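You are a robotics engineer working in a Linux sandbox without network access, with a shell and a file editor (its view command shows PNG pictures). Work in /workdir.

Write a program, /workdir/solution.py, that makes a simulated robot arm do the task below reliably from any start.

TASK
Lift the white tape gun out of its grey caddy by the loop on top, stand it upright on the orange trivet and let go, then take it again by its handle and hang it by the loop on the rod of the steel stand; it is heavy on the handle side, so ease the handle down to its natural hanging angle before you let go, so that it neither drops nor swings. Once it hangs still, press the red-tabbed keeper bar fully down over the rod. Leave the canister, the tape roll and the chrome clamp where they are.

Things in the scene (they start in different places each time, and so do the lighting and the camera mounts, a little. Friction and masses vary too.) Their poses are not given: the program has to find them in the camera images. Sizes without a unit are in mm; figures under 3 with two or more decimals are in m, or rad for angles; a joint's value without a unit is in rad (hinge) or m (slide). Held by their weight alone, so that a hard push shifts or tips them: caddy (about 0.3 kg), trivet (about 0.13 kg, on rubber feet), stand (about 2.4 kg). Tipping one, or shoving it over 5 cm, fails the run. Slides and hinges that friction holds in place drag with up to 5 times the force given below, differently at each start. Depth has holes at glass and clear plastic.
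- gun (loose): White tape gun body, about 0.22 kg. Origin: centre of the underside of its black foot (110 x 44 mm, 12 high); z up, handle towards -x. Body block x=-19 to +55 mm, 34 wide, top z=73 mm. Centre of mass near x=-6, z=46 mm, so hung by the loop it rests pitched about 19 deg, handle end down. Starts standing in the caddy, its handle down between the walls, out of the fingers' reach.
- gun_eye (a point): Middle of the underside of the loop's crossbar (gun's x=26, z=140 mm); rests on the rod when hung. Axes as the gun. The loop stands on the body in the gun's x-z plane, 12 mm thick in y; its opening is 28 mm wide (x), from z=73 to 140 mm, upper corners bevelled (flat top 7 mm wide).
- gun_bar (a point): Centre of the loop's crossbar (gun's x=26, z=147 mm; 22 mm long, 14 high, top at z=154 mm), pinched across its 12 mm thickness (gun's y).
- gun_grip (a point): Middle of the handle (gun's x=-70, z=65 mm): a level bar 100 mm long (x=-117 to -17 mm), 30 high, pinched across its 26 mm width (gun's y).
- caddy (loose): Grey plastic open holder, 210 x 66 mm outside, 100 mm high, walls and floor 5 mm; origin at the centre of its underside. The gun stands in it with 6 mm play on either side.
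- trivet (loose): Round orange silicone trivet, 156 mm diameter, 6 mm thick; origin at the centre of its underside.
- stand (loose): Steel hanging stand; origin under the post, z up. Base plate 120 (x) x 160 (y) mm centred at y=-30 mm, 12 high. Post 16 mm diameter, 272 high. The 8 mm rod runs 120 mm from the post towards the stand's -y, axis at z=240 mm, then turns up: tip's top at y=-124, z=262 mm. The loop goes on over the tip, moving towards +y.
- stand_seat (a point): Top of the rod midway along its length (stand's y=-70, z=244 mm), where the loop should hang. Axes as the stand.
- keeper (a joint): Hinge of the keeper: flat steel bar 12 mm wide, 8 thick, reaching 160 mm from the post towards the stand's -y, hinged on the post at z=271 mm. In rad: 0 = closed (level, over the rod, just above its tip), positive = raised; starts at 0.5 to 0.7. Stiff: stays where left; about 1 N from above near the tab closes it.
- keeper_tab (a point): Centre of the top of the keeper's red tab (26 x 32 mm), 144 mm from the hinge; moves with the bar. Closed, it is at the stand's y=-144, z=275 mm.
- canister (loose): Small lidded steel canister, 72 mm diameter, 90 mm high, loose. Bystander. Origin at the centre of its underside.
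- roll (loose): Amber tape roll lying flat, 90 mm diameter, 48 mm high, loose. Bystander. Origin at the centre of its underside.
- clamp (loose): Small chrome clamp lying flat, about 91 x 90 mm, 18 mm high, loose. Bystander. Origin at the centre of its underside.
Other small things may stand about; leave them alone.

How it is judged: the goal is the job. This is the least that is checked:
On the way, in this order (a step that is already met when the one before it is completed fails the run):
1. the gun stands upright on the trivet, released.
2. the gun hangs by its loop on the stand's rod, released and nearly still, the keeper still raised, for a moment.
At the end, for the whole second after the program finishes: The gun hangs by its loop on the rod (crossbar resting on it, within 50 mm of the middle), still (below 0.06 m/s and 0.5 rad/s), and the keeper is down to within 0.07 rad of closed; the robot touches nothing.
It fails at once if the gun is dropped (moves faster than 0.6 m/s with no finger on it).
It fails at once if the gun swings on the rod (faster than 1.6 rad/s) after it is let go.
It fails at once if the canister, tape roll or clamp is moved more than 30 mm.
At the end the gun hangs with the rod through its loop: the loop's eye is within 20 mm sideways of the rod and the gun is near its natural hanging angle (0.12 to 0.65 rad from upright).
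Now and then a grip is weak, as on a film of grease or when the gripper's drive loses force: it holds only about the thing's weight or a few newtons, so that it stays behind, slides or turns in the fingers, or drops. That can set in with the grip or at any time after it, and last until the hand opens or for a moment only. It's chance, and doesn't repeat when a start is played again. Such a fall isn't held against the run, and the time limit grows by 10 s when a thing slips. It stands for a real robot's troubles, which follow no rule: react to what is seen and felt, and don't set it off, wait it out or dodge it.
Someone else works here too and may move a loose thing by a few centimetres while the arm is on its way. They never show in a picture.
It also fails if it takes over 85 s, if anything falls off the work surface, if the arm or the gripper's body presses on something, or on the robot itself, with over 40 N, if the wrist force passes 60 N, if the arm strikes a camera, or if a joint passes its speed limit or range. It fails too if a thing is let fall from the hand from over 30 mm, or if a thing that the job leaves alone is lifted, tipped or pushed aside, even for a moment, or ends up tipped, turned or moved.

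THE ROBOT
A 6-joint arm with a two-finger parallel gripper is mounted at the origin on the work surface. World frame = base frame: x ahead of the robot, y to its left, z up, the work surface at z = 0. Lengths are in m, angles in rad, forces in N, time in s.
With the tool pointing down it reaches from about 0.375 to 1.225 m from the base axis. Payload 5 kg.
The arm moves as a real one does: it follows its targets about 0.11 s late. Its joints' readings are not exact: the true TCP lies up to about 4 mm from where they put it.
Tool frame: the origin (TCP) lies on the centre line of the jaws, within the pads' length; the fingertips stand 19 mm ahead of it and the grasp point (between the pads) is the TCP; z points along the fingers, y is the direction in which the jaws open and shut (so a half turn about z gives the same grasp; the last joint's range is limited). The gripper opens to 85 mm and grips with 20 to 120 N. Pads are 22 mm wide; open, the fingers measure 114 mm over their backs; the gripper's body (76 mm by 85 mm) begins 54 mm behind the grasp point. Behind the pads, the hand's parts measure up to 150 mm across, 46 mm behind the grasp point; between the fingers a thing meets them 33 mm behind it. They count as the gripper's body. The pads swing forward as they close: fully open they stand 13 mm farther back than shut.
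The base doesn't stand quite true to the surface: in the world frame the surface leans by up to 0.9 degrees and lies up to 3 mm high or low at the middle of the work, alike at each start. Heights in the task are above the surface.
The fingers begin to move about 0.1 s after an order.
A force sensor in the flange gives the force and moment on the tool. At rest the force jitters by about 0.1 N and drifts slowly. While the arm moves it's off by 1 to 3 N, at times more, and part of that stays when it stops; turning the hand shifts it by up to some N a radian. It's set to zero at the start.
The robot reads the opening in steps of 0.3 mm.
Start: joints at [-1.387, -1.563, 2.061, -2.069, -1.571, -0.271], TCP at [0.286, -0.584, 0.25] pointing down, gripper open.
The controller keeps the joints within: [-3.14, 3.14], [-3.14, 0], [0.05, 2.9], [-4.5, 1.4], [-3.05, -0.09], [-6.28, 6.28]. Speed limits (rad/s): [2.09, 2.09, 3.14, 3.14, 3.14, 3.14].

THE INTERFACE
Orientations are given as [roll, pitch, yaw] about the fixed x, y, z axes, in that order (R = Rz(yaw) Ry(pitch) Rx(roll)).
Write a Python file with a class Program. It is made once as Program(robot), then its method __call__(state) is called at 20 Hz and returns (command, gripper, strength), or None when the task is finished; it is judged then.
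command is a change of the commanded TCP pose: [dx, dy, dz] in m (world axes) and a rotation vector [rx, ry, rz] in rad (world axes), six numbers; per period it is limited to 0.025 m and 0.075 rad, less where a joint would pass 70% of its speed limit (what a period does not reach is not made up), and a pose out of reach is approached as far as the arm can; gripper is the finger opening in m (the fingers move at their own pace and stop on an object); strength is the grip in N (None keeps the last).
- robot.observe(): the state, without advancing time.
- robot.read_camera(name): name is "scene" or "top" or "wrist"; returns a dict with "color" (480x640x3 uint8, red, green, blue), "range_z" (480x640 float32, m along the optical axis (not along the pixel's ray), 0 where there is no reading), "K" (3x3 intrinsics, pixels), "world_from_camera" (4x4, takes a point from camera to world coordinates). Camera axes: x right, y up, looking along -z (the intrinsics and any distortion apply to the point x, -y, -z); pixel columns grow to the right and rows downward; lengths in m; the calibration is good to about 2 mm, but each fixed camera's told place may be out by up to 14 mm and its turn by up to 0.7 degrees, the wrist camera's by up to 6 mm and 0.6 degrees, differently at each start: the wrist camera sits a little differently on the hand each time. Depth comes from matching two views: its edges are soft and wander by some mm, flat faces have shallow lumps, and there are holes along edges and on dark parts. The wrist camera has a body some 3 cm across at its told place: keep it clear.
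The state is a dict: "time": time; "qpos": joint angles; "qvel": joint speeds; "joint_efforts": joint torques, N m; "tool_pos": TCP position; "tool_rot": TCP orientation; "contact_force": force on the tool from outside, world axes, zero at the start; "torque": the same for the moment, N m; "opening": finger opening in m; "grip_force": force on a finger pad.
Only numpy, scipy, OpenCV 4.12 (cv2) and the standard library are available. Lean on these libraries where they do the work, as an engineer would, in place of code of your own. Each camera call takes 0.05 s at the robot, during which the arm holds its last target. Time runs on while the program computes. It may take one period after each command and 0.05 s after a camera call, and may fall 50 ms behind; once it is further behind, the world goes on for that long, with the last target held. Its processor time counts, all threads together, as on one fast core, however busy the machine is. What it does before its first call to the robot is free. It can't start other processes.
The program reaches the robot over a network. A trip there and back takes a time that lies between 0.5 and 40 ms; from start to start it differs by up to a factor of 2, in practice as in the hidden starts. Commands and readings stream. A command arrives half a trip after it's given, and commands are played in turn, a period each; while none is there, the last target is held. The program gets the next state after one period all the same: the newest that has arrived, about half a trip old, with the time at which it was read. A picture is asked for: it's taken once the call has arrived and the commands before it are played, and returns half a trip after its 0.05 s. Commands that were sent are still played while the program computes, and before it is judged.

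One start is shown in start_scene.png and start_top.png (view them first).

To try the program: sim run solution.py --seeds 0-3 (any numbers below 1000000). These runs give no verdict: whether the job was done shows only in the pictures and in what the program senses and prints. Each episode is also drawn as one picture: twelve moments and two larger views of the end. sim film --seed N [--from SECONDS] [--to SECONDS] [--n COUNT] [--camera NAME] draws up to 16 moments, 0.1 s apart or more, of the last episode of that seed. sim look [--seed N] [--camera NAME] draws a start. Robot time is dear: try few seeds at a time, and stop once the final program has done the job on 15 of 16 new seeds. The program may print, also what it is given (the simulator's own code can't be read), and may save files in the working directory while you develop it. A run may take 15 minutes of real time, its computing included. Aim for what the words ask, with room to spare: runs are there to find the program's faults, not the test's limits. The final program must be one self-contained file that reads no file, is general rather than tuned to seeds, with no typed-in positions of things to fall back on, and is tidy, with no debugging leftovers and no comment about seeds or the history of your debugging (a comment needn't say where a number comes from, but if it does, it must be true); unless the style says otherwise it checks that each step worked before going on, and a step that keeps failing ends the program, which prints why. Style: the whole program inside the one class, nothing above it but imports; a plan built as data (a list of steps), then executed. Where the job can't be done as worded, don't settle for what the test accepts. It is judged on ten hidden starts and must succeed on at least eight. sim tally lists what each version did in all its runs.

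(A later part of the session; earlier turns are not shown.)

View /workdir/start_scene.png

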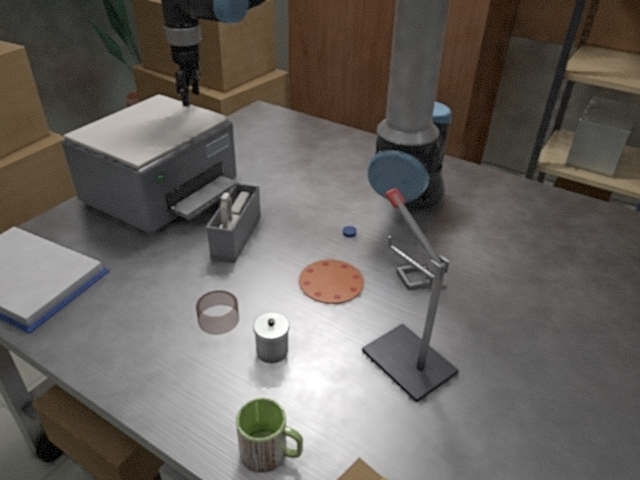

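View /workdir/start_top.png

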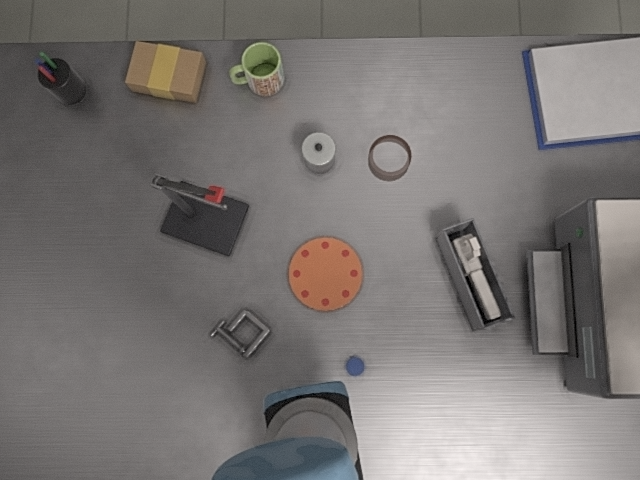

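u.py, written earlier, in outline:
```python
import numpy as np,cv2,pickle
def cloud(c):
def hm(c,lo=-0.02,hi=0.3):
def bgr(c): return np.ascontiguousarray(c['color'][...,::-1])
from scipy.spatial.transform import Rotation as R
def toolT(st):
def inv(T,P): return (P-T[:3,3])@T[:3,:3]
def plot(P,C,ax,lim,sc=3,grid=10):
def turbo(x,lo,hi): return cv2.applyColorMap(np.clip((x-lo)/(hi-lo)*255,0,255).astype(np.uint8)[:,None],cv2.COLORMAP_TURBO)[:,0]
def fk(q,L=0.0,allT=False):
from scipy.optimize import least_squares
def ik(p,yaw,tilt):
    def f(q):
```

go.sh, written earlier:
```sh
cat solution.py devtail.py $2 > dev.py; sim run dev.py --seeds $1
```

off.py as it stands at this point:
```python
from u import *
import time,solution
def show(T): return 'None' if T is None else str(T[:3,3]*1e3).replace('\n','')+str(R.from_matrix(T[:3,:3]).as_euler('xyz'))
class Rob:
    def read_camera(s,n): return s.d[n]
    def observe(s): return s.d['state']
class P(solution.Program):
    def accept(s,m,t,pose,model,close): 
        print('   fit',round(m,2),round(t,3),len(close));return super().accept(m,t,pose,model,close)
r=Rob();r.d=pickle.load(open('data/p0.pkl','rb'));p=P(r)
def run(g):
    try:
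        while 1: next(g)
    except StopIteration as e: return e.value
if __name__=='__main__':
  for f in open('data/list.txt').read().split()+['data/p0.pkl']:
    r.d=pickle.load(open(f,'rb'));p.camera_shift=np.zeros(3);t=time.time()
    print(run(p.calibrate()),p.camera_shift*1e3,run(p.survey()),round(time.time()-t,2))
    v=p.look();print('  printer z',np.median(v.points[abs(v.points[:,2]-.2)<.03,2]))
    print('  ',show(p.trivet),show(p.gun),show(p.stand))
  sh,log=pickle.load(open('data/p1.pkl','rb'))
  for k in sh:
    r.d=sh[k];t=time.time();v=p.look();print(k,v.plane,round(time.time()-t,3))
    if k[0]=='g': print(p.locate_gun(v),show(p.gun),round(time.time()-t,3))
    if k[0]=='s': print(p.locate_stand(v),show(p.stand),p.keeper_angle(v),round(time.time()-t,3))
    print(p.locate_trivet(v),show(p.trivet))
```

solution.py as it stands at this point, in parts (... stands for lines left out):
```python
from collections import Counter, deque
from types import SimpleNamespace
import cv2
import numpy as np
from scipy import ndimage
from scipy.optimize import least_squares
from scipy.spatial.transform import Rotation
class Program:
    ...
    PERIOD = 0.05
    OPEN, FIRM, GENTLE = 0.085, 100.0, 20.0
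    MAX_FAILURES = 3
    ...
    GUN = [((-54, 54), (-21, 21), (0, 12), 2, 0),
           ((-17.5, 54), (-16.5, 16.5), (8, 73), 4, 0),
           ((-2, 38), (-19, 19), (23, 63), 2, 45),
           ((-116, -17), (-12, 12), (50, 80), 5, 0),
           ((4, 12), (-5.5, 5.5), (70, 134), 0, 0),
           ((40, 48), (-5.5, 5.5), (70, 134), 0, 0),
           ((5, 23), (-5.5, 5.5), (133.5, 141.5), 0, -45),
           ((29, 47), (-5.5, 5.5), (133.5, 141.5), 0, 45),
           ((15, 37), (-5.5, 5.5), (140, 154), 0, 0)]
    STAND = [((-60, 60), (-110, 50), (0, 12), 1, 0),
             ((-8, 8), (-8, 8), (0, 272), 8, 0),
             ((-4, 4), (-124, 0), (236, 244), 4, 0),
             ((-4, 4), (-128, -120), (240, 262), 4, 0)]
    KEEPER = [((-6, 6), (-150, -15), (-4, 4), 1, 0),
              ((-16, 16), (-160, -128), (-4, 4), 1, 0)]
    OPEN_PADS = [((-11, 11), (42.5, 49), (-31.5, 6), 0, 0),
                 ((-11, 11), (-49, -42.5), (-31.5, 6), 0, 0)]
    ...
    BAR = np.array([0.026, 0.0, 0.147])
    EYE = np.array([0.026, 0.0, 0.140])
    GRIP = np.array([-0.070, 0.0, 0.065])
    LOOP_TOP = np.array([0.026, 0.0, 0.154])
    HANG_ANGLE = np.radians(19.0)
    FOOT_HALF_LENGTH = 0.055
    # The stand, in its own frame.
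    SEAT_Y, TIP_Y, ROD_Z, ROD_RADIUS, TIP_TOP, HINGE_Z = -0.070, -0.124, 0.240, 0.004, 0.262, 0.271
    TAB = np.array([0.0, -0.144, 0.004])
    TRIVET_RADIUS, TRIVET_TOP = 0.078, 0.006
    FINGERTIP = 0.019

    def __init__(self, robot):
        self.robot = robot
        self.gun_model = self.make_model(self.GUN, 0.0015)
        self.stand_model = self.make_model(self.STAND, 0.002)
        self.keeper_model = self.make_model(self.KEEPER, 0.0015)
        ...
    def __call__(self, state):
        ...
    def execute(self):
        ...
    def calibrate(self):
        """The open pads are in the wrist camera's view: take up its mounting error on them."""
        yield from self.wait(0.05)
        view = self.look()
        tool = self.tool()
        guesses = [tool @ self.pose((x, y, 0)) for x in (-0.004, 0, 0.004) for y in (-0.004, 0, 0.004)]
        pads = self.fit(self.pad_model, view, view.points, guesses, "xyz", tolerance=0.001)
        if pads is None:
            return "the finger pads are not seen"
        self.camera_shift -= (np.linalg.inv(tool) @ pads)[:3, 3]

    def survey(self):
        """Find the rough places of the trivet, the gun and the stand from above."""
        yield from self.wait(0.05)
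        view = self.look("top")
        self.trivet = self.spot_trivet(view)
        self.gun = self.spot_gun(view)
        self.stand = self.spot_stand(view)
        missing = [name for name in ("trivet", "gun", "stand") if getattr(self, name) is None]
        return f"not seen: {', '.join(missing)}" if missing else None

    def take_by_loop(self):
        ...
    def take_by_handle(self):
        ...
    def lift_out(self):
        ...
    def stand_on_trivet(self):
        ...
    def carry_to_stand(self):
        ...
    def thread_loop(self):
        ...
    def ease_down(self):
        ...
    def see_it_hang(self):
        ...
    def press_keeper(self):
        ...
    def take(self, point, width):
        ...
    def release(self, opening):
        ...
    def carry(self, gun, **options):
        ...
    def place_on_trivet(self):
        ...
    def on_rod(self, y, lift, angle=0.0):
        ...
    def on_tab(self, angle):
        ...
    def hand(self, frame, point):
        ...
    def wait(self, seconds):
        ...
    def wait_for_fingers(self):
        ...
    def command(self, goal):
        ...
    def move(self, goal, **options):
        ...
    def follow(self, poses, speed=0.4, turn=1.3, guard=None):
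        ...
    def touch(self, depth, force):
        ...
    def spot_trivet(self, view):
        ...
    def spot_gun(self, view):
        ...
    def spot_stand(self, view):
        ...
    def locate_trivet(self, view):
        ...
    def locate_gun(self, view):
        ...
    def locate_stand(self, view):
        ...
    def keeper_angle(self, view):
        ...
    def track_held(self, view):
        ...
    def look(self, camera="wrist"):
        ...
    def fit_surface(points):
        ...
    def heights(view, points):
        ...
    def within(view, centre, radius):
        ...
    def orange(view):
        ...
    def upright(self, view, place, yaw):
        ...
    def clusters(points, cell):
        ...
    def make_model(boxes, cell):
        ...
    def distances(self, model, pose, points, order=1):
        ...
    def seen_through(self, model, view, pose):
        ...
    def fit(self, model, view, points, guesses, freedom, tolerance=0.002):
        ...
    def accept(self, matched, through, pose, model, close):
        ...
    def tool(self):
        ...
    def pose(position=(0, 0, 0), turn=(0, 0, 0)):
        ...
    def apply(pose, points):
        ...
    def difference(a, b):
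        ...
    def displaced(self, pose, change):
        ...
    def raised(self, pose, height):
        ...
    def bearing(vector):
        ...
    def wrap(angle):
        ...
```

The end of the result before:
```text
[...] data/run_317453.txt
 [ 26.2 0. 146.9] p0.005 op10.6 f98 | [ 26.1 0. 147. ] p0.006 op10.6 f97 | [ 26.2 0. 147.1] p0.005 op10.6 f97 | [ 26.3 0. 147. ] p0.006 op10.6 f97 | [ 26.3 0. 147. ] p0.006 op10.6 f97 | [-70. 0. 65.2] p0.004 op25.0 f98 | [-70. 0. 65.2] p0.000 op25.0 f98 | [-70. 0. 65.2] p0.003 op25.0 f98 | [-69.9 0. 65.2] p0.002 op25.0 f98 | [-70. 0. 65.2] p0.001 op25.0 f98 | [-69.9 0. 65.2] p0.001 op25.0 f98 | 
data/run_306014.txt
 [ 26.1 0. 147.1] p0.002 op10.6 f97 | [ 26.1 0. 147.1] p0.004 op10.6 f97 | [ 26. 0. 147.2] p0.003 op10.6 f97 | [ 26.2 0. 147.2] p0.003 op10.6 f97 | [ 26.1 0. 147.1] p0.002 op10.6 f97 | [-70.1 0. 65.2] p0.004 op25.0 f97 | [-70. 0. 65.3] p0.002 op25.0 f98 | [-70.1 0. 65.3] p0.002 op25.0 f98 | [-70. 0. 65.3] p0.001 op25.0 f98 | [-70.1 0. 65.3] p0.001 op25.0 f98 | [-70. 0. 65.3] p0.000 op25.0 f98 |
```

```bash
cd /workdir; python3 -c "
from u import *
log=pickle.load(open('data/run_317453.pkl','rb'))[0]
F=np.array([l['contact_force'] for l in log]);t=np.array([l['time'] for l in log])
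for i in range(6,len(F)):
    if np.linalg.norm(F[i]-F[i-6])>7: print(round(t[i],2),F[i],log[i]['tool_pos'],log[i]['opening'])
"; cat data/run_317453.txt | cut -c1-200; for f in $(ls -t data/run*.txt | head -6); do grep -E "op(59|60)" $f | sed 's/.*eye//' | sed -n '1,4p' | tr '\n' ' '; echo; tail -1 $f; done
```

```text
12.24 [ 2.896  -2.088   7.4698] [0.4845 0.0486 0.1449] 0.010608
12.29 [ 1.2456 -1.8593 11.4805] [0.4847 0.0485 0.1448] 0.010608
12.54 [ 5.4734 -2.3168 -1.9442] [0.4843 0.0486 0.1451] 0.010608
12.59 [ 5.3692 -2.403  -1.5937] [0.4843 0.0486 0.1451] 0.010608
17.22 [ 5.8583 -1.0853  7.4524] [ 0.4038 -0.0048  0.0628] 0.025024
17.58 [ 5.2832 -2.2019 -1.9735] [ 0.4036 -0.0047  0.0631] 0.025024
17.63 [ 4.7303 -2.3572 -2.5903] [ 0.4034 -0.0046  0.064 ] 0.025024
17.68 [ 4.3483 -2.4451 -3.6039] [ 0.4034 -0.0046  0.0661] 0.025024
17.73 [ 5.6084 -1.8698 -3.1216] [ 0.4034 -0.0046  0.0692] 0.025024
17.78 [ 5.3075 -1.4085 -3.2925] [ 0.4034 -0.0046  0.073 ] 0.025024
35.75 [-0.2564 -1.3099 17.8718] [0.6482 0.1475 0.2924] 0.0
35.8 [ 1.0771 -1.0302 19.3579] [0.6487 0.1475 0.2923] 0.0
35.85 [ 0.6858 -1.4625 20.6988] [0.6489 0.1474 0.2923] 0.0
35.9 [ 0.0268 -1.2292 20.583 ] [0.649  0.1474 0.2923] 0.0
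35.95 [-0.0647 -1.5506 20.7304] [0.649  0.1474 0.2923] 0.0
36.0 [-0.1678 -1.4648 20.6964] [0.649  0.1474 0.2923] 0.0
36.4 [-1.413  -2.3968 28.6675] [0.6494 0.1474 0.2919] 0.0
36.55 [ 3.4369 -1.2728 17.2503] [0.6492 0.1474 0.2923] 0.0
36.6 [ 8.1131 -1.7178  8.2673] [0.6491 0.1474 0.2927] 0.0
36.65 [ 5.1621 -3.5546 -0.9869] [0.6486 0.1473 0.2933] -0.0
36.7 [ 5.3811 -3.4201 -0.745 ] [0.6482 0.1473 0.2947] 0.0
36.75 [ 4.9536 -3.5232 -1.4054] [0.6481 0.1473 0.2974] 0.0
36.8 [ 4.8866 -4.9273 -0.4048] [0.6482 0.1473 0.3006] 0.0
36.85 [ 5.4415 -3.9806 -0.4113] [0.6482 0.1473 0.3038] 0.0
36.9 [ 4.6176 -3.7072 -0.1122] [0.6483 0.1473 0.3065] 0.0
 0.11 #0 pad m0.84 t0.00 n1848 [ 285.3 -587.2  254.7] [ 3.142 -0.    -1.116]
 2.86 #2 gun m0.99 t0.00 n1918 [ 550.2 -247.4   -1.3] [ 0.    -0.001 -0.194] hand [ -5.1  -2.4 222.2] p-0.003 op84.9 f0 eye [-195.1 -491.6  142.8] [ 0.007  0.003 -0.505]
 3.67 #3 gun m0.99 t0.00 n2065 [ 549.9 -247.4   -1.2] [ 0.    -0.001 -0.198] hand [ 26.3   0.2 196.8] p0.000 op84.9 f0 eye [-195.4 -491.7  142.9] [ 0.007  0.003 -0.509]
 4.49 #4 gun m0.99 t0.00 n1671 [ 550.4 -247.9   -1.1] [ 0.    -0.001 -0.2  ] hand [ 25.4   0.4 146.9] p0.000 op84.9 f0 eye [-195.1 -492.3  143. ] [ 0.007  0.003 -0.512]
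 5.72 #5 gun m0.94 t0.00 n1722 [ 551.1 -248.1   -1. ] [ 0.    -0.007 -0.2  ] hand [ 26.2   0.  146.9] p0.005 op10.6 f98 eye [-195.2 -492.4  143.2] [ 0.007 -0.003 -0.512]
 6.38 #6 gun m0.94 t0.00 n1717 [ 551.1 -248.    18.6] [ 0.    -0.007 -0.2  ] hand [ 26.1   0.  147. ] p0.006 op10.6 f97 eye [-195.2 -492.4  162.9] [ 0.007 -0.003 -0.512]
 7.55 #7 gun m0.94 t0.00 n1741 [ 550.9 -247.9  133.5] [ 0.    -0.006 -0.2  ] hand [ 26.2   0.  147.1] p0.005 op10.6 f97 eye [-195.3 -493.3  277.7] [ 0.007 -0.002 -0.512]
 9.38 #8 gun m0.94 t0.00 n1721 [463.5  30.1 134.6] [-0.007  0.001  0.565] hand [ 26.3   0.  147. ] p0.006 op10.6 f97 eye [-190.2 -181.9  281. ] [ 0.    -0.001  0.253]
10.39 #9 gun m0.94 t0.00 n1729 [461.   34.7  26.9] [0.    0.003 0.575] hand [ 26.3   0.  147. ] p0.006 op10.6 f97 eye [-190.6 -176.7  173.3] [0.008 0.001 0.264]
14.11 #10 gun m0.99 t0.00 n1791 [460.6  34.3  -2.4] [0.    0.003 0.574] hand [ 27.2  -0.9 207.7] p0.005 op84.9 f0 eye [-191.2 -176.7  144. ] [0.008 0.002 0.263]
14.18 #11 gun m0.99 t0.00 n1795 [460.4  34.4  -2.4] [0.    0.003 0.577] hand [ 27.2  -1.2 207.7] p0.005 op84.9 f0 eye [-191.3 -176.4  144. ] [0.008 0.001 0.266]
15.45 #12 gun m0.99 t0.00 n1755 [461.9  33.7  -2.6] [0.    0.003 0.578] hand [-71.1   1.6 115.2] p0.000 op84.9 f0 eye [-190.1 -177.6  143.8] [0.008 0.001 0.267]
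16.32 #13 gun m1.00 t0.00 n1602 [462.1  33.4  -2.6] [0.    0.003 0.578] hand [-70.    0.3  65. ] p0.000 op84.9 f0 eye [-190.  -177.8  143.8] [0.008 0.001 0.267]
17.43 #14 gun m0.97 t0.00 n1503 [462.5  33.4  -2.3] [ 0.    -0.     0.578] hand [-70.    0.   65.2] p0.004 op25.0 f98 eye [-190.2 -178.1  144.1] [ 0.008 -0.002  0.267]
18.16 #15 gun m0.97 t0.00 n1503 [462.   33.5  17.1] [0.001 0.003 0.578] hand [-70.    0.   65.2] p0.000 op25.0 f98 eye [-190.1 -178.   163.5] [0.008 0.001 0.267]
19.32 #16 gun m0.97 t0.00 n1512 [462.2  33.6 135.2] [0.001 0.001 0.578] hand [-70.    0.   65.2] p0.003 op25.0 f98 eye [-190.2 -178.9  281.7] [ 0.008 -0.001  0.267]
20.84 #17 gun m0.97 t0.00 n2000 [646.5  77.9 137.5] [-0.007  0.001  0.311] hand [-69.9   0.   65.2] p0.002 op25.0 f98 eye [  -0.3 -198.9  283.7] [0.    0.001 0.   ]
20.84 #17 stand m0.99 t0.00 n1771 [613.  280.7  -9.3] [-0.001  0.003  0.278]
21.80 #18 gun m0.96 t0.00 n1506 [630.5 125.7 134.7] [-0.001  0.004  0.278] hand [-70.    0.   65.2] p0.001 op25.0 f98 eye [   0.1 -154.   283.7] [0.    0.002 0.   ]
21.80 #18 stand m1.00 t0.00 n1515 [612.  280.5  -9.8] [-0.002  0.003  0.277]
25.62 #19 gun m0.97 t0.00 n1984 [650.  218.7  98.9] [-0.002 -0.328  0.277] hand [-69.9   0.   65.2] p0.001 op25.0 f98 eye [ -1.6 -70.  249.5] [ 0.    -0.332 -0.   ]
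25.62 #19 stand m1.00 t0.00 n1761 [614.2 280.7 -10.2] [0.001 0.005 0.276]
29.52 #20 gun m1.00 t0.00 n1729 [653.5 220.4  92.3] [ 0.003 -0.356  0.276] hand [-70.3  -0.4 108.2] p0.028 op60.1 f0 eye [ -4.2 -68.8 242.9] [ 0.001 -0.36   0.   ]
29.64 #21 gun m1.00 t0.00 n1716 [654.9 220.5  92.7] [ 0.    -0.367  0.274] hand [-70.6  -0.5 109.1] p0.039 op60.1 f0 eye [ -4.3 -68.8 243. ] [-0.001 -0.371 -0.002]
29.76 #22 gun m1.00 t0.00 n1709 [654.3 220.6  92.5] [ 0.003 -0.361  0.275] hand [-70.7  -0.4 108.7] p0.033 op60.1 f0 eye [ -4.1 -68.8 243. ] [ 0.002 -0.366 -0.001]
29.88 #23 gun m1.00 t0.00 n1745 [652.7 219.9  92.3] [-0.005 -0.35   0.278] hand [-70.2  -0.7 107.5] p0.022 op60.1 f0 eye [ -4.2 -68.1 243. ] [-0.006 -0.355  0.002]
30.00 #24 gun m1.00 t0.00 n1736 [652.7 219.9  92.3] [-0.002 -0.35   0.276] hand [-70.2  -0.6 107.5] p0.022 op60.1 f0 eye [ -4.2 -68.4 243. ] [-0.003 -0.355  0.   ]
30.12 #25 gun m1.00 t0.00 n1738 [654.  220.5  92.5] [-0.002 -0.36   0.278] hand [-70.5  -0.6 108.4] p0.032 op60.1 f0 eye [ -4.2 -68.3 243. ] [-0.003 -0.364  0.002]
30.24 #26 gun m1.00 t0.00 n1696 [654.7 220.4  92.6] [-0.    -0.364  0.276] hand [-70.7  -0.3 108.9] p0.036 op60.1 f0 eye [ -4.1 -68.7 243. ] [-0.001 -0.369  0.   ]
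30.36 #27 gun m1.00 t0.00 n1724 [653.7 220.2  92.5] [-0.005 -0.358  0.278] hand [-70.4  -0.8 108.2] p0.030 op60.1 f0 eye [ -4.2 -67.9 243. ] [-0.007 -0.362  0.002]
30.48 #28 gun m1.00 t0.00 n1742 [652.8 220.1  92.3] [-0.002 -0.35   0.277] hand [-70.3  -0.7 107.6] p0.022 op60.1 f0 eye [ -4.1 -68.3 243. ] [-0.003 -0.355  0.001]
30.59 #29 gun m1.00 t0.00 n1733 [653.2 220.2  92.4] [ 0.    -0.353  0.277] hand [-70.4  -0.4 107.8] p0.026 op60.1 f0 eye [ -4.2 -68.6 243.1] [-0.001 -0.358  0.002]
30.72 #30 gun m1.00 t0.00 n1726 [654.1 220.7  92.6] [ 0.002 -0.361  0.276] hand [-70.5  -0.4 108.6] p0.034 op60.1 f0 eye [ -4.3 -68.7 243. ] [ 0.001 -0.366  0.001]
30.83 #31 gun m1.00 t0.00 n1717 [654.3 220.3  92.6] [-0.005 -0.361  0.277] hand [-70.6  -0.7 108.6] p0.033 op60.1 f0 eye [ -4.1 -68.1 243. ] [-0.006 -0.366  0.001]
33.00 #32 stand m0.95 t0.00 n2245 [609.8 282.   -9.9] [-0.002  0.004  0.269]
33.00 #32 keeper m0.97 t0.11 n1726 [608.8 282.4 261.1] [-0.678  0.004  0.269]
37.73 #33 stand m0.94 t0.00 n1502 [609.6 280.5  -9.9] [-0.002  0.004  0.278]
37.73 #33 keeper m0.97 t0.04 n1959 [611.3 281.6 261.1] [-0.007  0.004  0.278]
 [ -3.6 -69.9 242.5] [ 0.009 -0.359 -0.003]  [ -3.5 -68.9 242.5] [-0.007 -0.37   0.003]  [ -3.6 -69.6 242.5] [-0.005 -0.369  0.   ]  [ -3.7 -69.8 242.5] [ 0.005 -0.36  -0.001] 
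38.85 #33 keeper m0.97 t0.03 n1858 [613.6 270.1 270.4] [ 0.005 -0.004  0.014] [ -4.1 -69.6 242.6] [ 0.007 -0.36  -0.001]  [ -4.2 -69.9 242.6] [ 0.006 -0.37  -0.007]  [ -4.  -69.3 242.6] [-0.    -0.368 -0.002]  [ -3.9 -69.7 242.7] [ 0.006 -0.359 -0.005] 
38.95 #33 keeper m0.97 t0.02 n1864 [613.3 267.  270.8] [0.008 0.002 0.214] [ -4.3 -69.1 242.6] [ 0.001 -0.365 -0.002]  [ -4.4 -69.5 242.6] [-0.002 -0.372  0.003]  [ -4.3 -69.5 242.6] [ 0.004 -0.357 -0.001]  [ -4.2 -69.2 242.7] [-0.005 -0.352  0.002] 
39.27 #33 keeper m0.97 t0.03 n1933 [647.8 256.  269.7] [-0.002  0.     0.24 ] [ -3.8 -70.1 242.2] [ 0.008 -0.356  0.006]  [ -3.7 -70.2 242.3] [ 0.001 -0.371  0.003]  [ -3.8 -69.8 242.2] [-0.001 -0.372  0.008]  [ -3.9 -70.6 242.2] [ 0.012 -0.36   0.005] 
38.93 #33 keeper m0.98 t0.04 n1897 [628.3 279.3 270.3] [0.002 0.    0.174] [ -4.2 -68.8 242.9] [ 0.001 -0.36   0.   ]  [ -4.3 -68.8 243. ] [-0.001 -0.371 -0.002]  [ -4.1 -68.8 243. ] [ 0.002 -0.366 -0.001]  [ -4.2 -68.1 243. ] [-0.006 -0.355  0.002] 
37.73 #33 keeper m0.97 t0.04 n1959 [611.3 281.6 261.1] [-0.007  0.004  0.278] [ -4.1 -71.1 242.5] [ 0.011 -0.36  -0.003]  [ -4.  -71.5 242.4] [ 0.006 -0.37   0.003]  [ -4.  -70.7 242.3] [-0.002 -0.37   0.004]  [ -4.  -70.8 242.3] [ 0.006 -0.36  -0.   ] 
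37.98 #33 keeper m0.97 t0.04 n1859 [625.6 280.  264.1] [0.005 0.001 0.35 ]
```

```bash
cd /workdir; cat > t2.py <<'E'
from off import *
P.accept=lambda s,m,t,*a:(setattr(s,'mt',(round(m,2),round(t,2))),True)[1]
rows=[]
for i,f in enumerate(open('data/list.txt').read().split()):
    r.d=pickle.load(open(f,'rb'));p.camera_shift=np.zeros(3);v=p.look();T=p.tool();o=''
    pts=v.points[inv(T,v.points)[:,2]<.02]
    for z in (-.006,-.002,.002,.006):
        g=[T@p.pose((x,y,z)) for x in (-.004,0,.004) for y in (-.004,0,.004)]
        F=p.fit(p.pad_model,v,pts,g,'xyz',tolerance=.001);s=-(np.linalg.inv(T)@F)[:3,3]
        o+=f" {np.round(s*1e3,1)}{float(p.mt[0])} {(abs(p.distances(p.pad_model,F,pts))<.001).sum()}"
    print(i,o,np.median(v.points[abs(v.points[:,2]-.2)<.03,2]))
    if i in (1,5,4):
        Q=inv(T,pts);Q=Q+[s[0],s[1],0]
        rows.append(np.hstack([plot(Q,turbo(Q[:,0],-.015,.025),(1,2),((-70,70),(-55,20)),7),plot(Q[Q[:,1]<0],turbo(Q[Q[:,1]<0,1],-.055,-.04),(0,2),((-30,30),(-55,20)),7),plot(Q[Q[:,1]>0],turbo(Q[Q[:,1]>0,1],.04,.055),(0,2),((-30,30),(-55,20)),7)]))
cv2.imwrite('m.png',cv2.erode(np.vstack(rows),np.ones((2,2))))
E
python3 t2.py
```

View /workdir/m.png

```text
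0  [ 4.1 -2.4 10.1]0.85 1814 [ 4.2 -2.4  2.6]0.96 1885 [ 4.2 -2.4  2.5]0.96 1887 [ 4.2 -2.4  2.2]0.98 1879 0.21309982156835774
1  [3.3 3.6 7.4]0.88 1807 [3.3 3.6 1.7]0.94 1928 [3.3 3.6 1.6]0.95 1929 [3.3 3.6 1.4]0.97 1931 0.21227503087436972
2  [ 5.1 -1.3  9.9]0.79 1679 [ 5.2 -1.2  7.4]0.86 1682 [ 5.3 -1.2 -0.1]0.95 1741 [ 5.3 -1.2 -0.2]0.96 1737 0.21064845776846608
3  [ 0.1 -0.9  9.3]0.87 1877 [ 0.1 -0.9  3.7]0.94 1953 [ 0.1 -0.9  3.6]0.95 1950 [ 0.1 -0.9  2.4]0.99 1877 0.21439544824783055
4  [-0.4 -0.8  8. ]0.74 1448 [-0.1 -0.8  4.8]0.81 1520 [-0.  -0.8  2.3]0.86 1534 [ 0.1 -0.8 -4.1]0.95 1604 0.20706215548401855
5  [-3.  -1.6  8.3]0.81 1636 [-2.8 -1.7  5.1]0.84 1676 [-2.8 -1.7  3.3]0.88 1687 [-2.7 -1.7 -2.9]0.98 1778 0.20779285367629002
6  [ 0.7 -2.3 10.2]0.9 2028 [ 0.8 -2.3  5. ]0.97 2109 [ 0.8 -2.3  5. ]0.97 2109 [ 0.8 -2.3  2.8]0.99 1853 0.21570902865203495
7  [1.  1.3 8.4]0.86 1815 [1.  1.2 1.9]0.94 1971 [1.  1.2 1.8]0.95 1967 [1.  1.2 1.7]0.97 1968 0.21264915998904965
8  [2.2 1.8 8.8]0.86 1835 [2.2 1.8 1.6]0.96 1980 [2.2 1.8 1.6]0.96 1980 [2.2 1.8 1.5]0.97 1981 0.21240718047580567
9  [ 1.  -2.7 10. ]0.83 1833 [ 1.1 -2.8  1.7]0.96 1986 [ 1.1 -2.8  1.7]0.96 1988 [ 1.1 -2.8  1.7]0.98 1990 0.212779803919165
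10  [4.9 3.5 7.6]0.81 1608 [5.  3.5 3.8]0.87 1683 [5.  3.5 0.3]0.91 1724 [ 5.   3.5 -2.6]0.96 1794 0.20777906514996236
11  [ 5.6 -1.8  9.9]0.78 1609 [ 5.7 -1.8  7. ]0.81 1559 [ 5.9 -1.8  3.5]0.88 1561 [ 5.9 -1.9 -2. ]0.97 1649 0.20878692445720518
12  [-1.2 -0.1  4.5]0.95 2040 [-1.2 -0.1  4.4]0.96 2039 [-1.2 -0.1  4.4]0.96 2038 [-1.2 -0.1  2.3]0.99 1791 0.21502937601240085
13  [ 0.8 -3.4 10.2]0.85 1801 [ 0.9 -3.4  3. ]0.96 1951 [ 0.9 -3.4  3. ]0.97 1951 [ 0.9 -3.4  2.4]0.99 1920 0.21417738232681488
14  [ 3.5 -1.9 10.9]0.83 1770 [ 3.6 -1.9  7.4]0.89 1721 [ 3.7 -1.9  1.2]0.97 1793 [ 3.7 -1.9  1.2]0.98 1790 0.21220179659160643
15  [-0.1  5.   6.5]0.93 2085 [-0.1  5.   4.4]0.95 2116 [-0.1  5.   4.2]0.96 2120 [-0.1  5.   2.7]0.98 1996 0.21440682521198548
```

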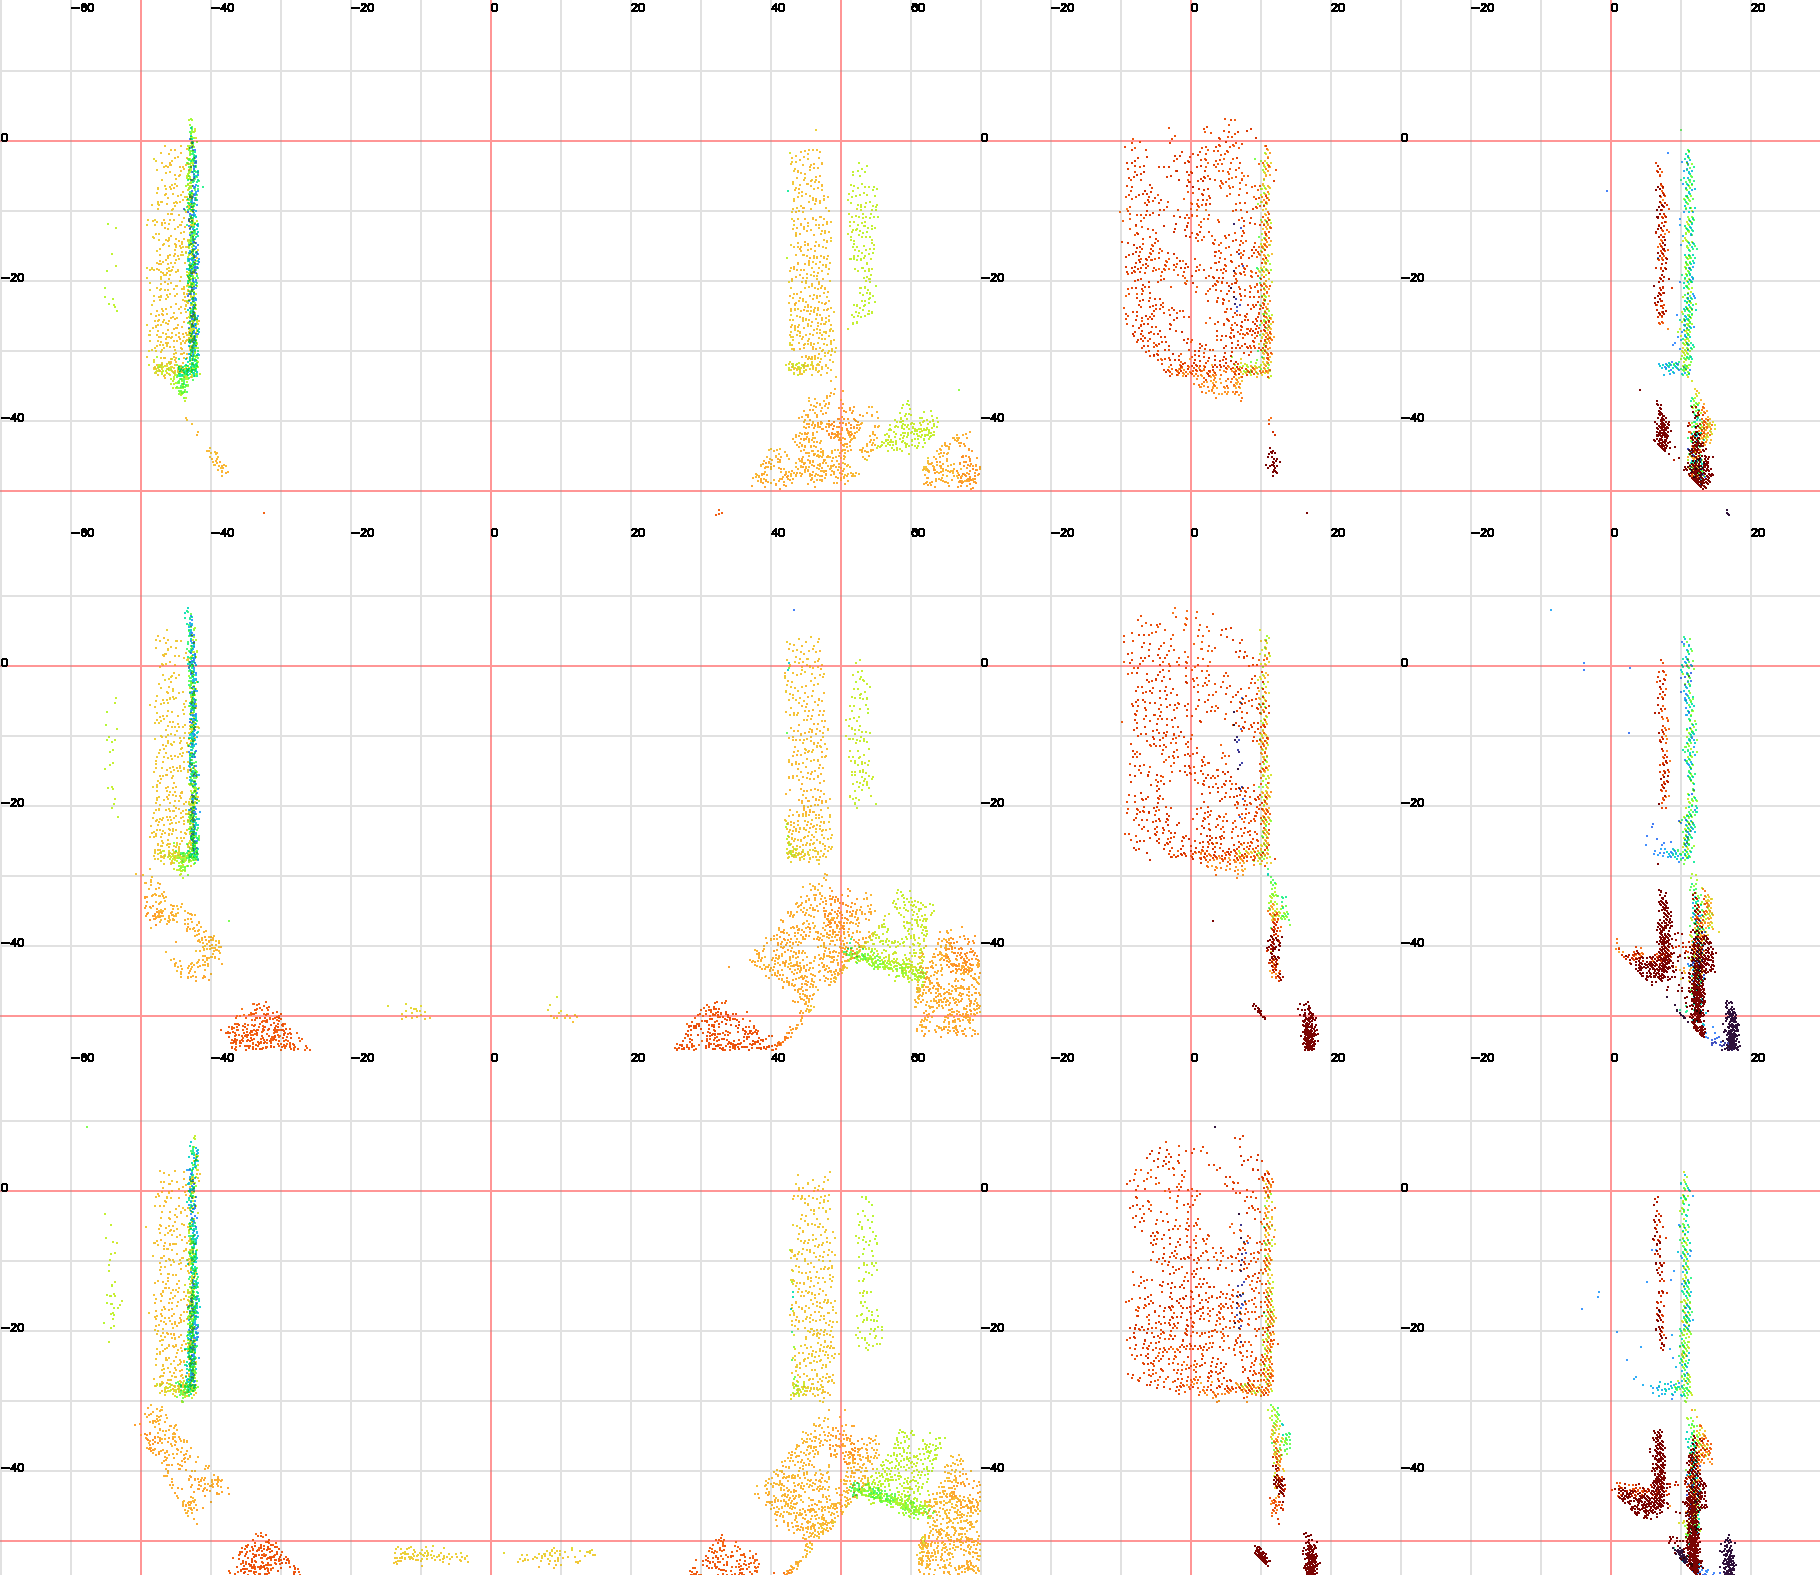

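```bash
cd /workdir; python3 - <<'E'
s=open('solution.py').read()
a=s.index("        guesses = [tool @ self.pose((x, y, 0))");b=s.index("        self.camera_shift -=")
s=s[:a]+'''        # Only the pads' rear faces fix z, so the fit starts ahead of them and backs up to them.
        guesses = [tool @ self.pose((x, y, 0.006)) for x in (-0.004, 0, 0.004) for y in (-0.004, 0, 0.004)]
        for _ in range(2):
            pads = self.fit(self.pad_model, view, view.points, guesses, "xyz", tolerance=0.001)
            if pads is None:
                return "the finger pads are not seen"
            guesses = [pads]
'''+s[b:]
open('solution.py','w').write(s)
E
python3 off.py | grep -E "printer|^None" | head -32 | paste - -
cat > exp1.py <<'E'

class Program(Program):
    def carry_to_stand(s):
        def rep(t):
            s.track_held(s.look());print(t,s.notes[-1].split('hand')[1].split('eye')[0],s.state['contact_force'],s.state['torque'])
        yield from s.move(s.raised(s.target,.008));yield from s.wait(.3);rep('firm')
        s.strength=20;yield from s.wait(1.0);rep('strength20')
        w=s.state['opening']
        for d in (-.001,0,.0003,.0006,.0009,.0012,.0016):
            s.opening=w+d;yield from s.wait(.4);rep(d)
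        s.opening=0;yield from s.wait(.4);rep('shut')
        for i in range(5):
            yield from s.move(s.raised(s.target,-.001));yield from s.wait(.1);rep('down')
        s.strength=100;yield from s.wait(.5);rep('100')
        s.plan[:]=s.plan[:7]
E
sh go.sh 5 exp1.py
```

```text
None [ 4.2318 -2.4416  2.6184] None 0.12	  printer z 0.21048177814487426
None [3.2639 3.5603 1.6593] None 0.1	  printer z 0.2106162267087892
None [ 5.2622 -1.2444  4.8903] None 0.11	  printer z 0.20575861673751522
None [ 0.1413 -0.9353  3.7261] None 0.11	  printer z 0.21066928863473608
None [ 0.0599 -0.7891 -4.0482] None 0.1	  printer z 0.21111029563118897
None [-2.7141 -1.6795 -2.9047] None 0.1	  printer z 0.21069724387611544
None [ 0.7753 -2.2933  5.0231] None 0.1	  printer z 0.21068596306518889
None [0.9846 1.2408 1.8532] None 0.11	  printer z 0.21079612112146978
None [2.2134 1.7982 1.5748] None 0.12	  printer z 0.2108326420568852
None [ 1.1094 -2.7598  1.7434] None 0.1	  printer z 0.21103642683943163
None [ 5.0378  3.485  -0.9613] None 0.14	  printer z 0.20874098520187973
None [ 5.9173 -1.8752 -1.9233] None 0.1	  printer z 0.2107107007199727
None [-1.2424 -0.1469  4.4122] None 0.11	  printer z 0.21061704472809467
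None [ 0.8936 -3.3781  2.9792] None 0.11	  printer z 0.21119811796355065
None [ 3.6726 -1.916   4.6642] None 0.12	  printer z 0.20753793408640953
None [-0.0904  4.961   4.3709] None 0.11	  printer z 0.2100360957223387
seed 5: ran (27.63 s, 0.29 s of it while the program computed)
  peaks (forces smoothed over 0.04 s; joint_speed as a share of its limit): {'wrist_N': 9.81, 'joint_speed': 0.54}
  printed:
      0.1 s  calibrate: done
      0.2 s  survey: done
      5.7 s  take by loop: done
      7.5 s  lift out: done
     14.1 s  stand on trivet: done
     17.6 s  take by handle: done
    firm  [-70.    0.   65.2] p0.002 op24.8 f98  [ 5.096 -2.139 -2.214] [-0.202 -0.202 -0.009]
    strength20  [-70.1   0.   65.2] p0.000 op24.8 f98  [ 5.047 -2.9   -2.452] [-0.196 -0.198 -0.008]
    -0.001  [-70.1   0.   65.2] p0.001 op24.8 f98  [ 5.214 -2.381 -1.975] [-0.205 -0.202 -0.014]
    0  [-70.1   0.   65.1] p0.002 op25.0 f78  [ 5.528 -2.103 -2.186] [-0.196 -0.207 -0.007]
    0.0003  [-70.1   0.   65.1] p0.001 op25.3 f59  [ 5.372 -2.678 -2.39 ] [-0.201 -0.206 -0.01 ]
    0.0006  [-70.1   0.   65. ] p0.000 op25.6 f40  [ 5.588 -2.797 -2.142] [-0.203 -0.204 -0.01 ]
    0.0009  [-70.   0.  65.] p-0.001 op25.8 f22  [ 5.251 -2.317 -2.051] [-0.207 -0.21  -0.007]
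    0.0012  [-69.7   0.   65.2] p-0.060 op25.8 f3  [ 4.903 -2.007 -0.049] [-0.092 -0.204  0.026]
    0.0016  [-66.6   0.   72.9] p0.001 op26.4 f0  [ 5.489 -2.455 -0.579] [-0.139 -0.291 -0.004]
    shut  [-66.6   0.   73. ] p0.001 op25.8 f12  [ 5.385 -2.027  0.074] [-0.12  -0.411  0.011]
    down  [-66.7   0.   72. ] p0.000 op25.8 f12  [ 4.797 -2.494  0.825] [-0.098 -0.264  0.023]
    down  [-66.6   0.   71. ] p0.001 op25.8 f12  [ 4.455 -2.359  1.124] [-0.128 -0.273  0.009]
    down  [-66.6   0.   70. ] p0.002 op25.8 f12  [ 4.885 -2.147  1.214] [-0.13  -0.263  0.007]
    down  [-66.5   0.   69. ] p0.003 op25.8 f12  [ 4.935 -2.184  0.957] [-0.14  -0.3    0.007]
    down  [-66.6   0.   68. ] p0.002 op25.8 f12  [ 4.947 -2.301  1.545] [-0.154 -0.298  0.007]
    100  [-66.6   0.   68. ] p0.001 op25.8 f12  [ 4.729 -2.495  1.733] [-0.154 -0.296  0.01 ]
     26.3 s  carry to stand: done
    /workdir/data/run_317453.pkl max q3 2.65
seed 5 drawn, picture: /workdir/pics/film_29_5.png
1 run
```

```bash
cd /workdir; python3 - <<'E'
s=open('solution.py').read()
a=s.index("        # Only the pads' rear");b=s.index("    def survey")
s=s[:a]+'''        guesses = [tool @ self.pose((x, y, 0)) for x in (-0.004, 0, 0.004) for y in (-0.004, 0, 0.004)]
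        pads = self.fit(self.pad_model, view, view.points, guesses, "xy", tolerance=0.001)
        if pads is None:
            return "the finger pads are not seen"
        x, y, z = self.apply(np.linalg.inv(pads), view.points).T
        rear = z[(x < 0.0095) & (abs(abs(y) - 0.0462) < 0.0022) & (abs(z - self.OPEN_PAD_REAR) < 0.007)]
        shift = -(np.linalg.inv(tool) @ pads)[:3, 3]
        if len(rear) >= 10:
            shift[2] = self.OPEN_PAD_REAR - np.percentile(rear, 65)
        self.camera_shift += shift

'''+s[b:]
s=s.replace("    FINGERTIP = 0.019","    FINGERTIP, OPEN_PAD_REAR = 0.019, -0.0315")
open('solution.py','w').write(s)
E
sed 's/if len(rear) >= 10:/if print(len(rear)) or 1:/' solution.py > /tmp/solution.py; cp off.py u.py /tmp; python3 /tmp/off.py | grep -E "printer|^None|^[0-9]+$" | head -48 | paste - - -
```

```text
101	None [ 4.2164 -2.4354  2.05  ] None 0.13	  printer z 0.21105014042487039
131	None [3.2499 3.5673 1.1292] None 0.12	  printer z 0.2111462723500831
80	None [ 5.2999 -1.2503 -0.457 ] None 0.12	  printer z 0.21110586235443368
102	None [ 0.1312 -0.9164  3.3335] None 0.11	  printer z 0.21106189042775023
67	None [ 0.0674 -0.7726 -4.5496] None 0.12	  printer z 0.21161177599580525
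61	None [-2.6955 -1.662  -3.4684] None 0.12	  printer z 0.21126089925290303
98	None [ 0.7487 -2.2751  4.4598] None 0.12	  printer z 0.21124925961820523
98	None [0.9635 1.2295 1.5134] None 0.12	  printer z 0.21113586069872864
131	None [2.2013 1.7898 1.1582] None 0.12	  printer z 0.21124927828674675
123	None [ 1.0924 -2.7535  1.3811] None 0.12	  printer z 0.21139869673253692
77	None [ 5.0335  3.4881 -2.8195] None 0.12	  printer z 0.21059917402032008
97	None [ 5.931  -1.8535 -2.3598] None 0.12	  printer z 0.21114723559151613
118	None [-1.2303 -0.1144  3.958 ] None 0.11	  printer z 0.21107128077901255
132	None [ 0.8766 -3.4075  2.6511] None 0.12	  printer z 0.21152628075743185
90	None [ 3.6514 -1.9367  1.0111] None 0.12	  printer z 0.21119104555756668
78	None [-0.0728  4.9635  3.704 ] None 0.12	  printer z 0.2107030229859073
```

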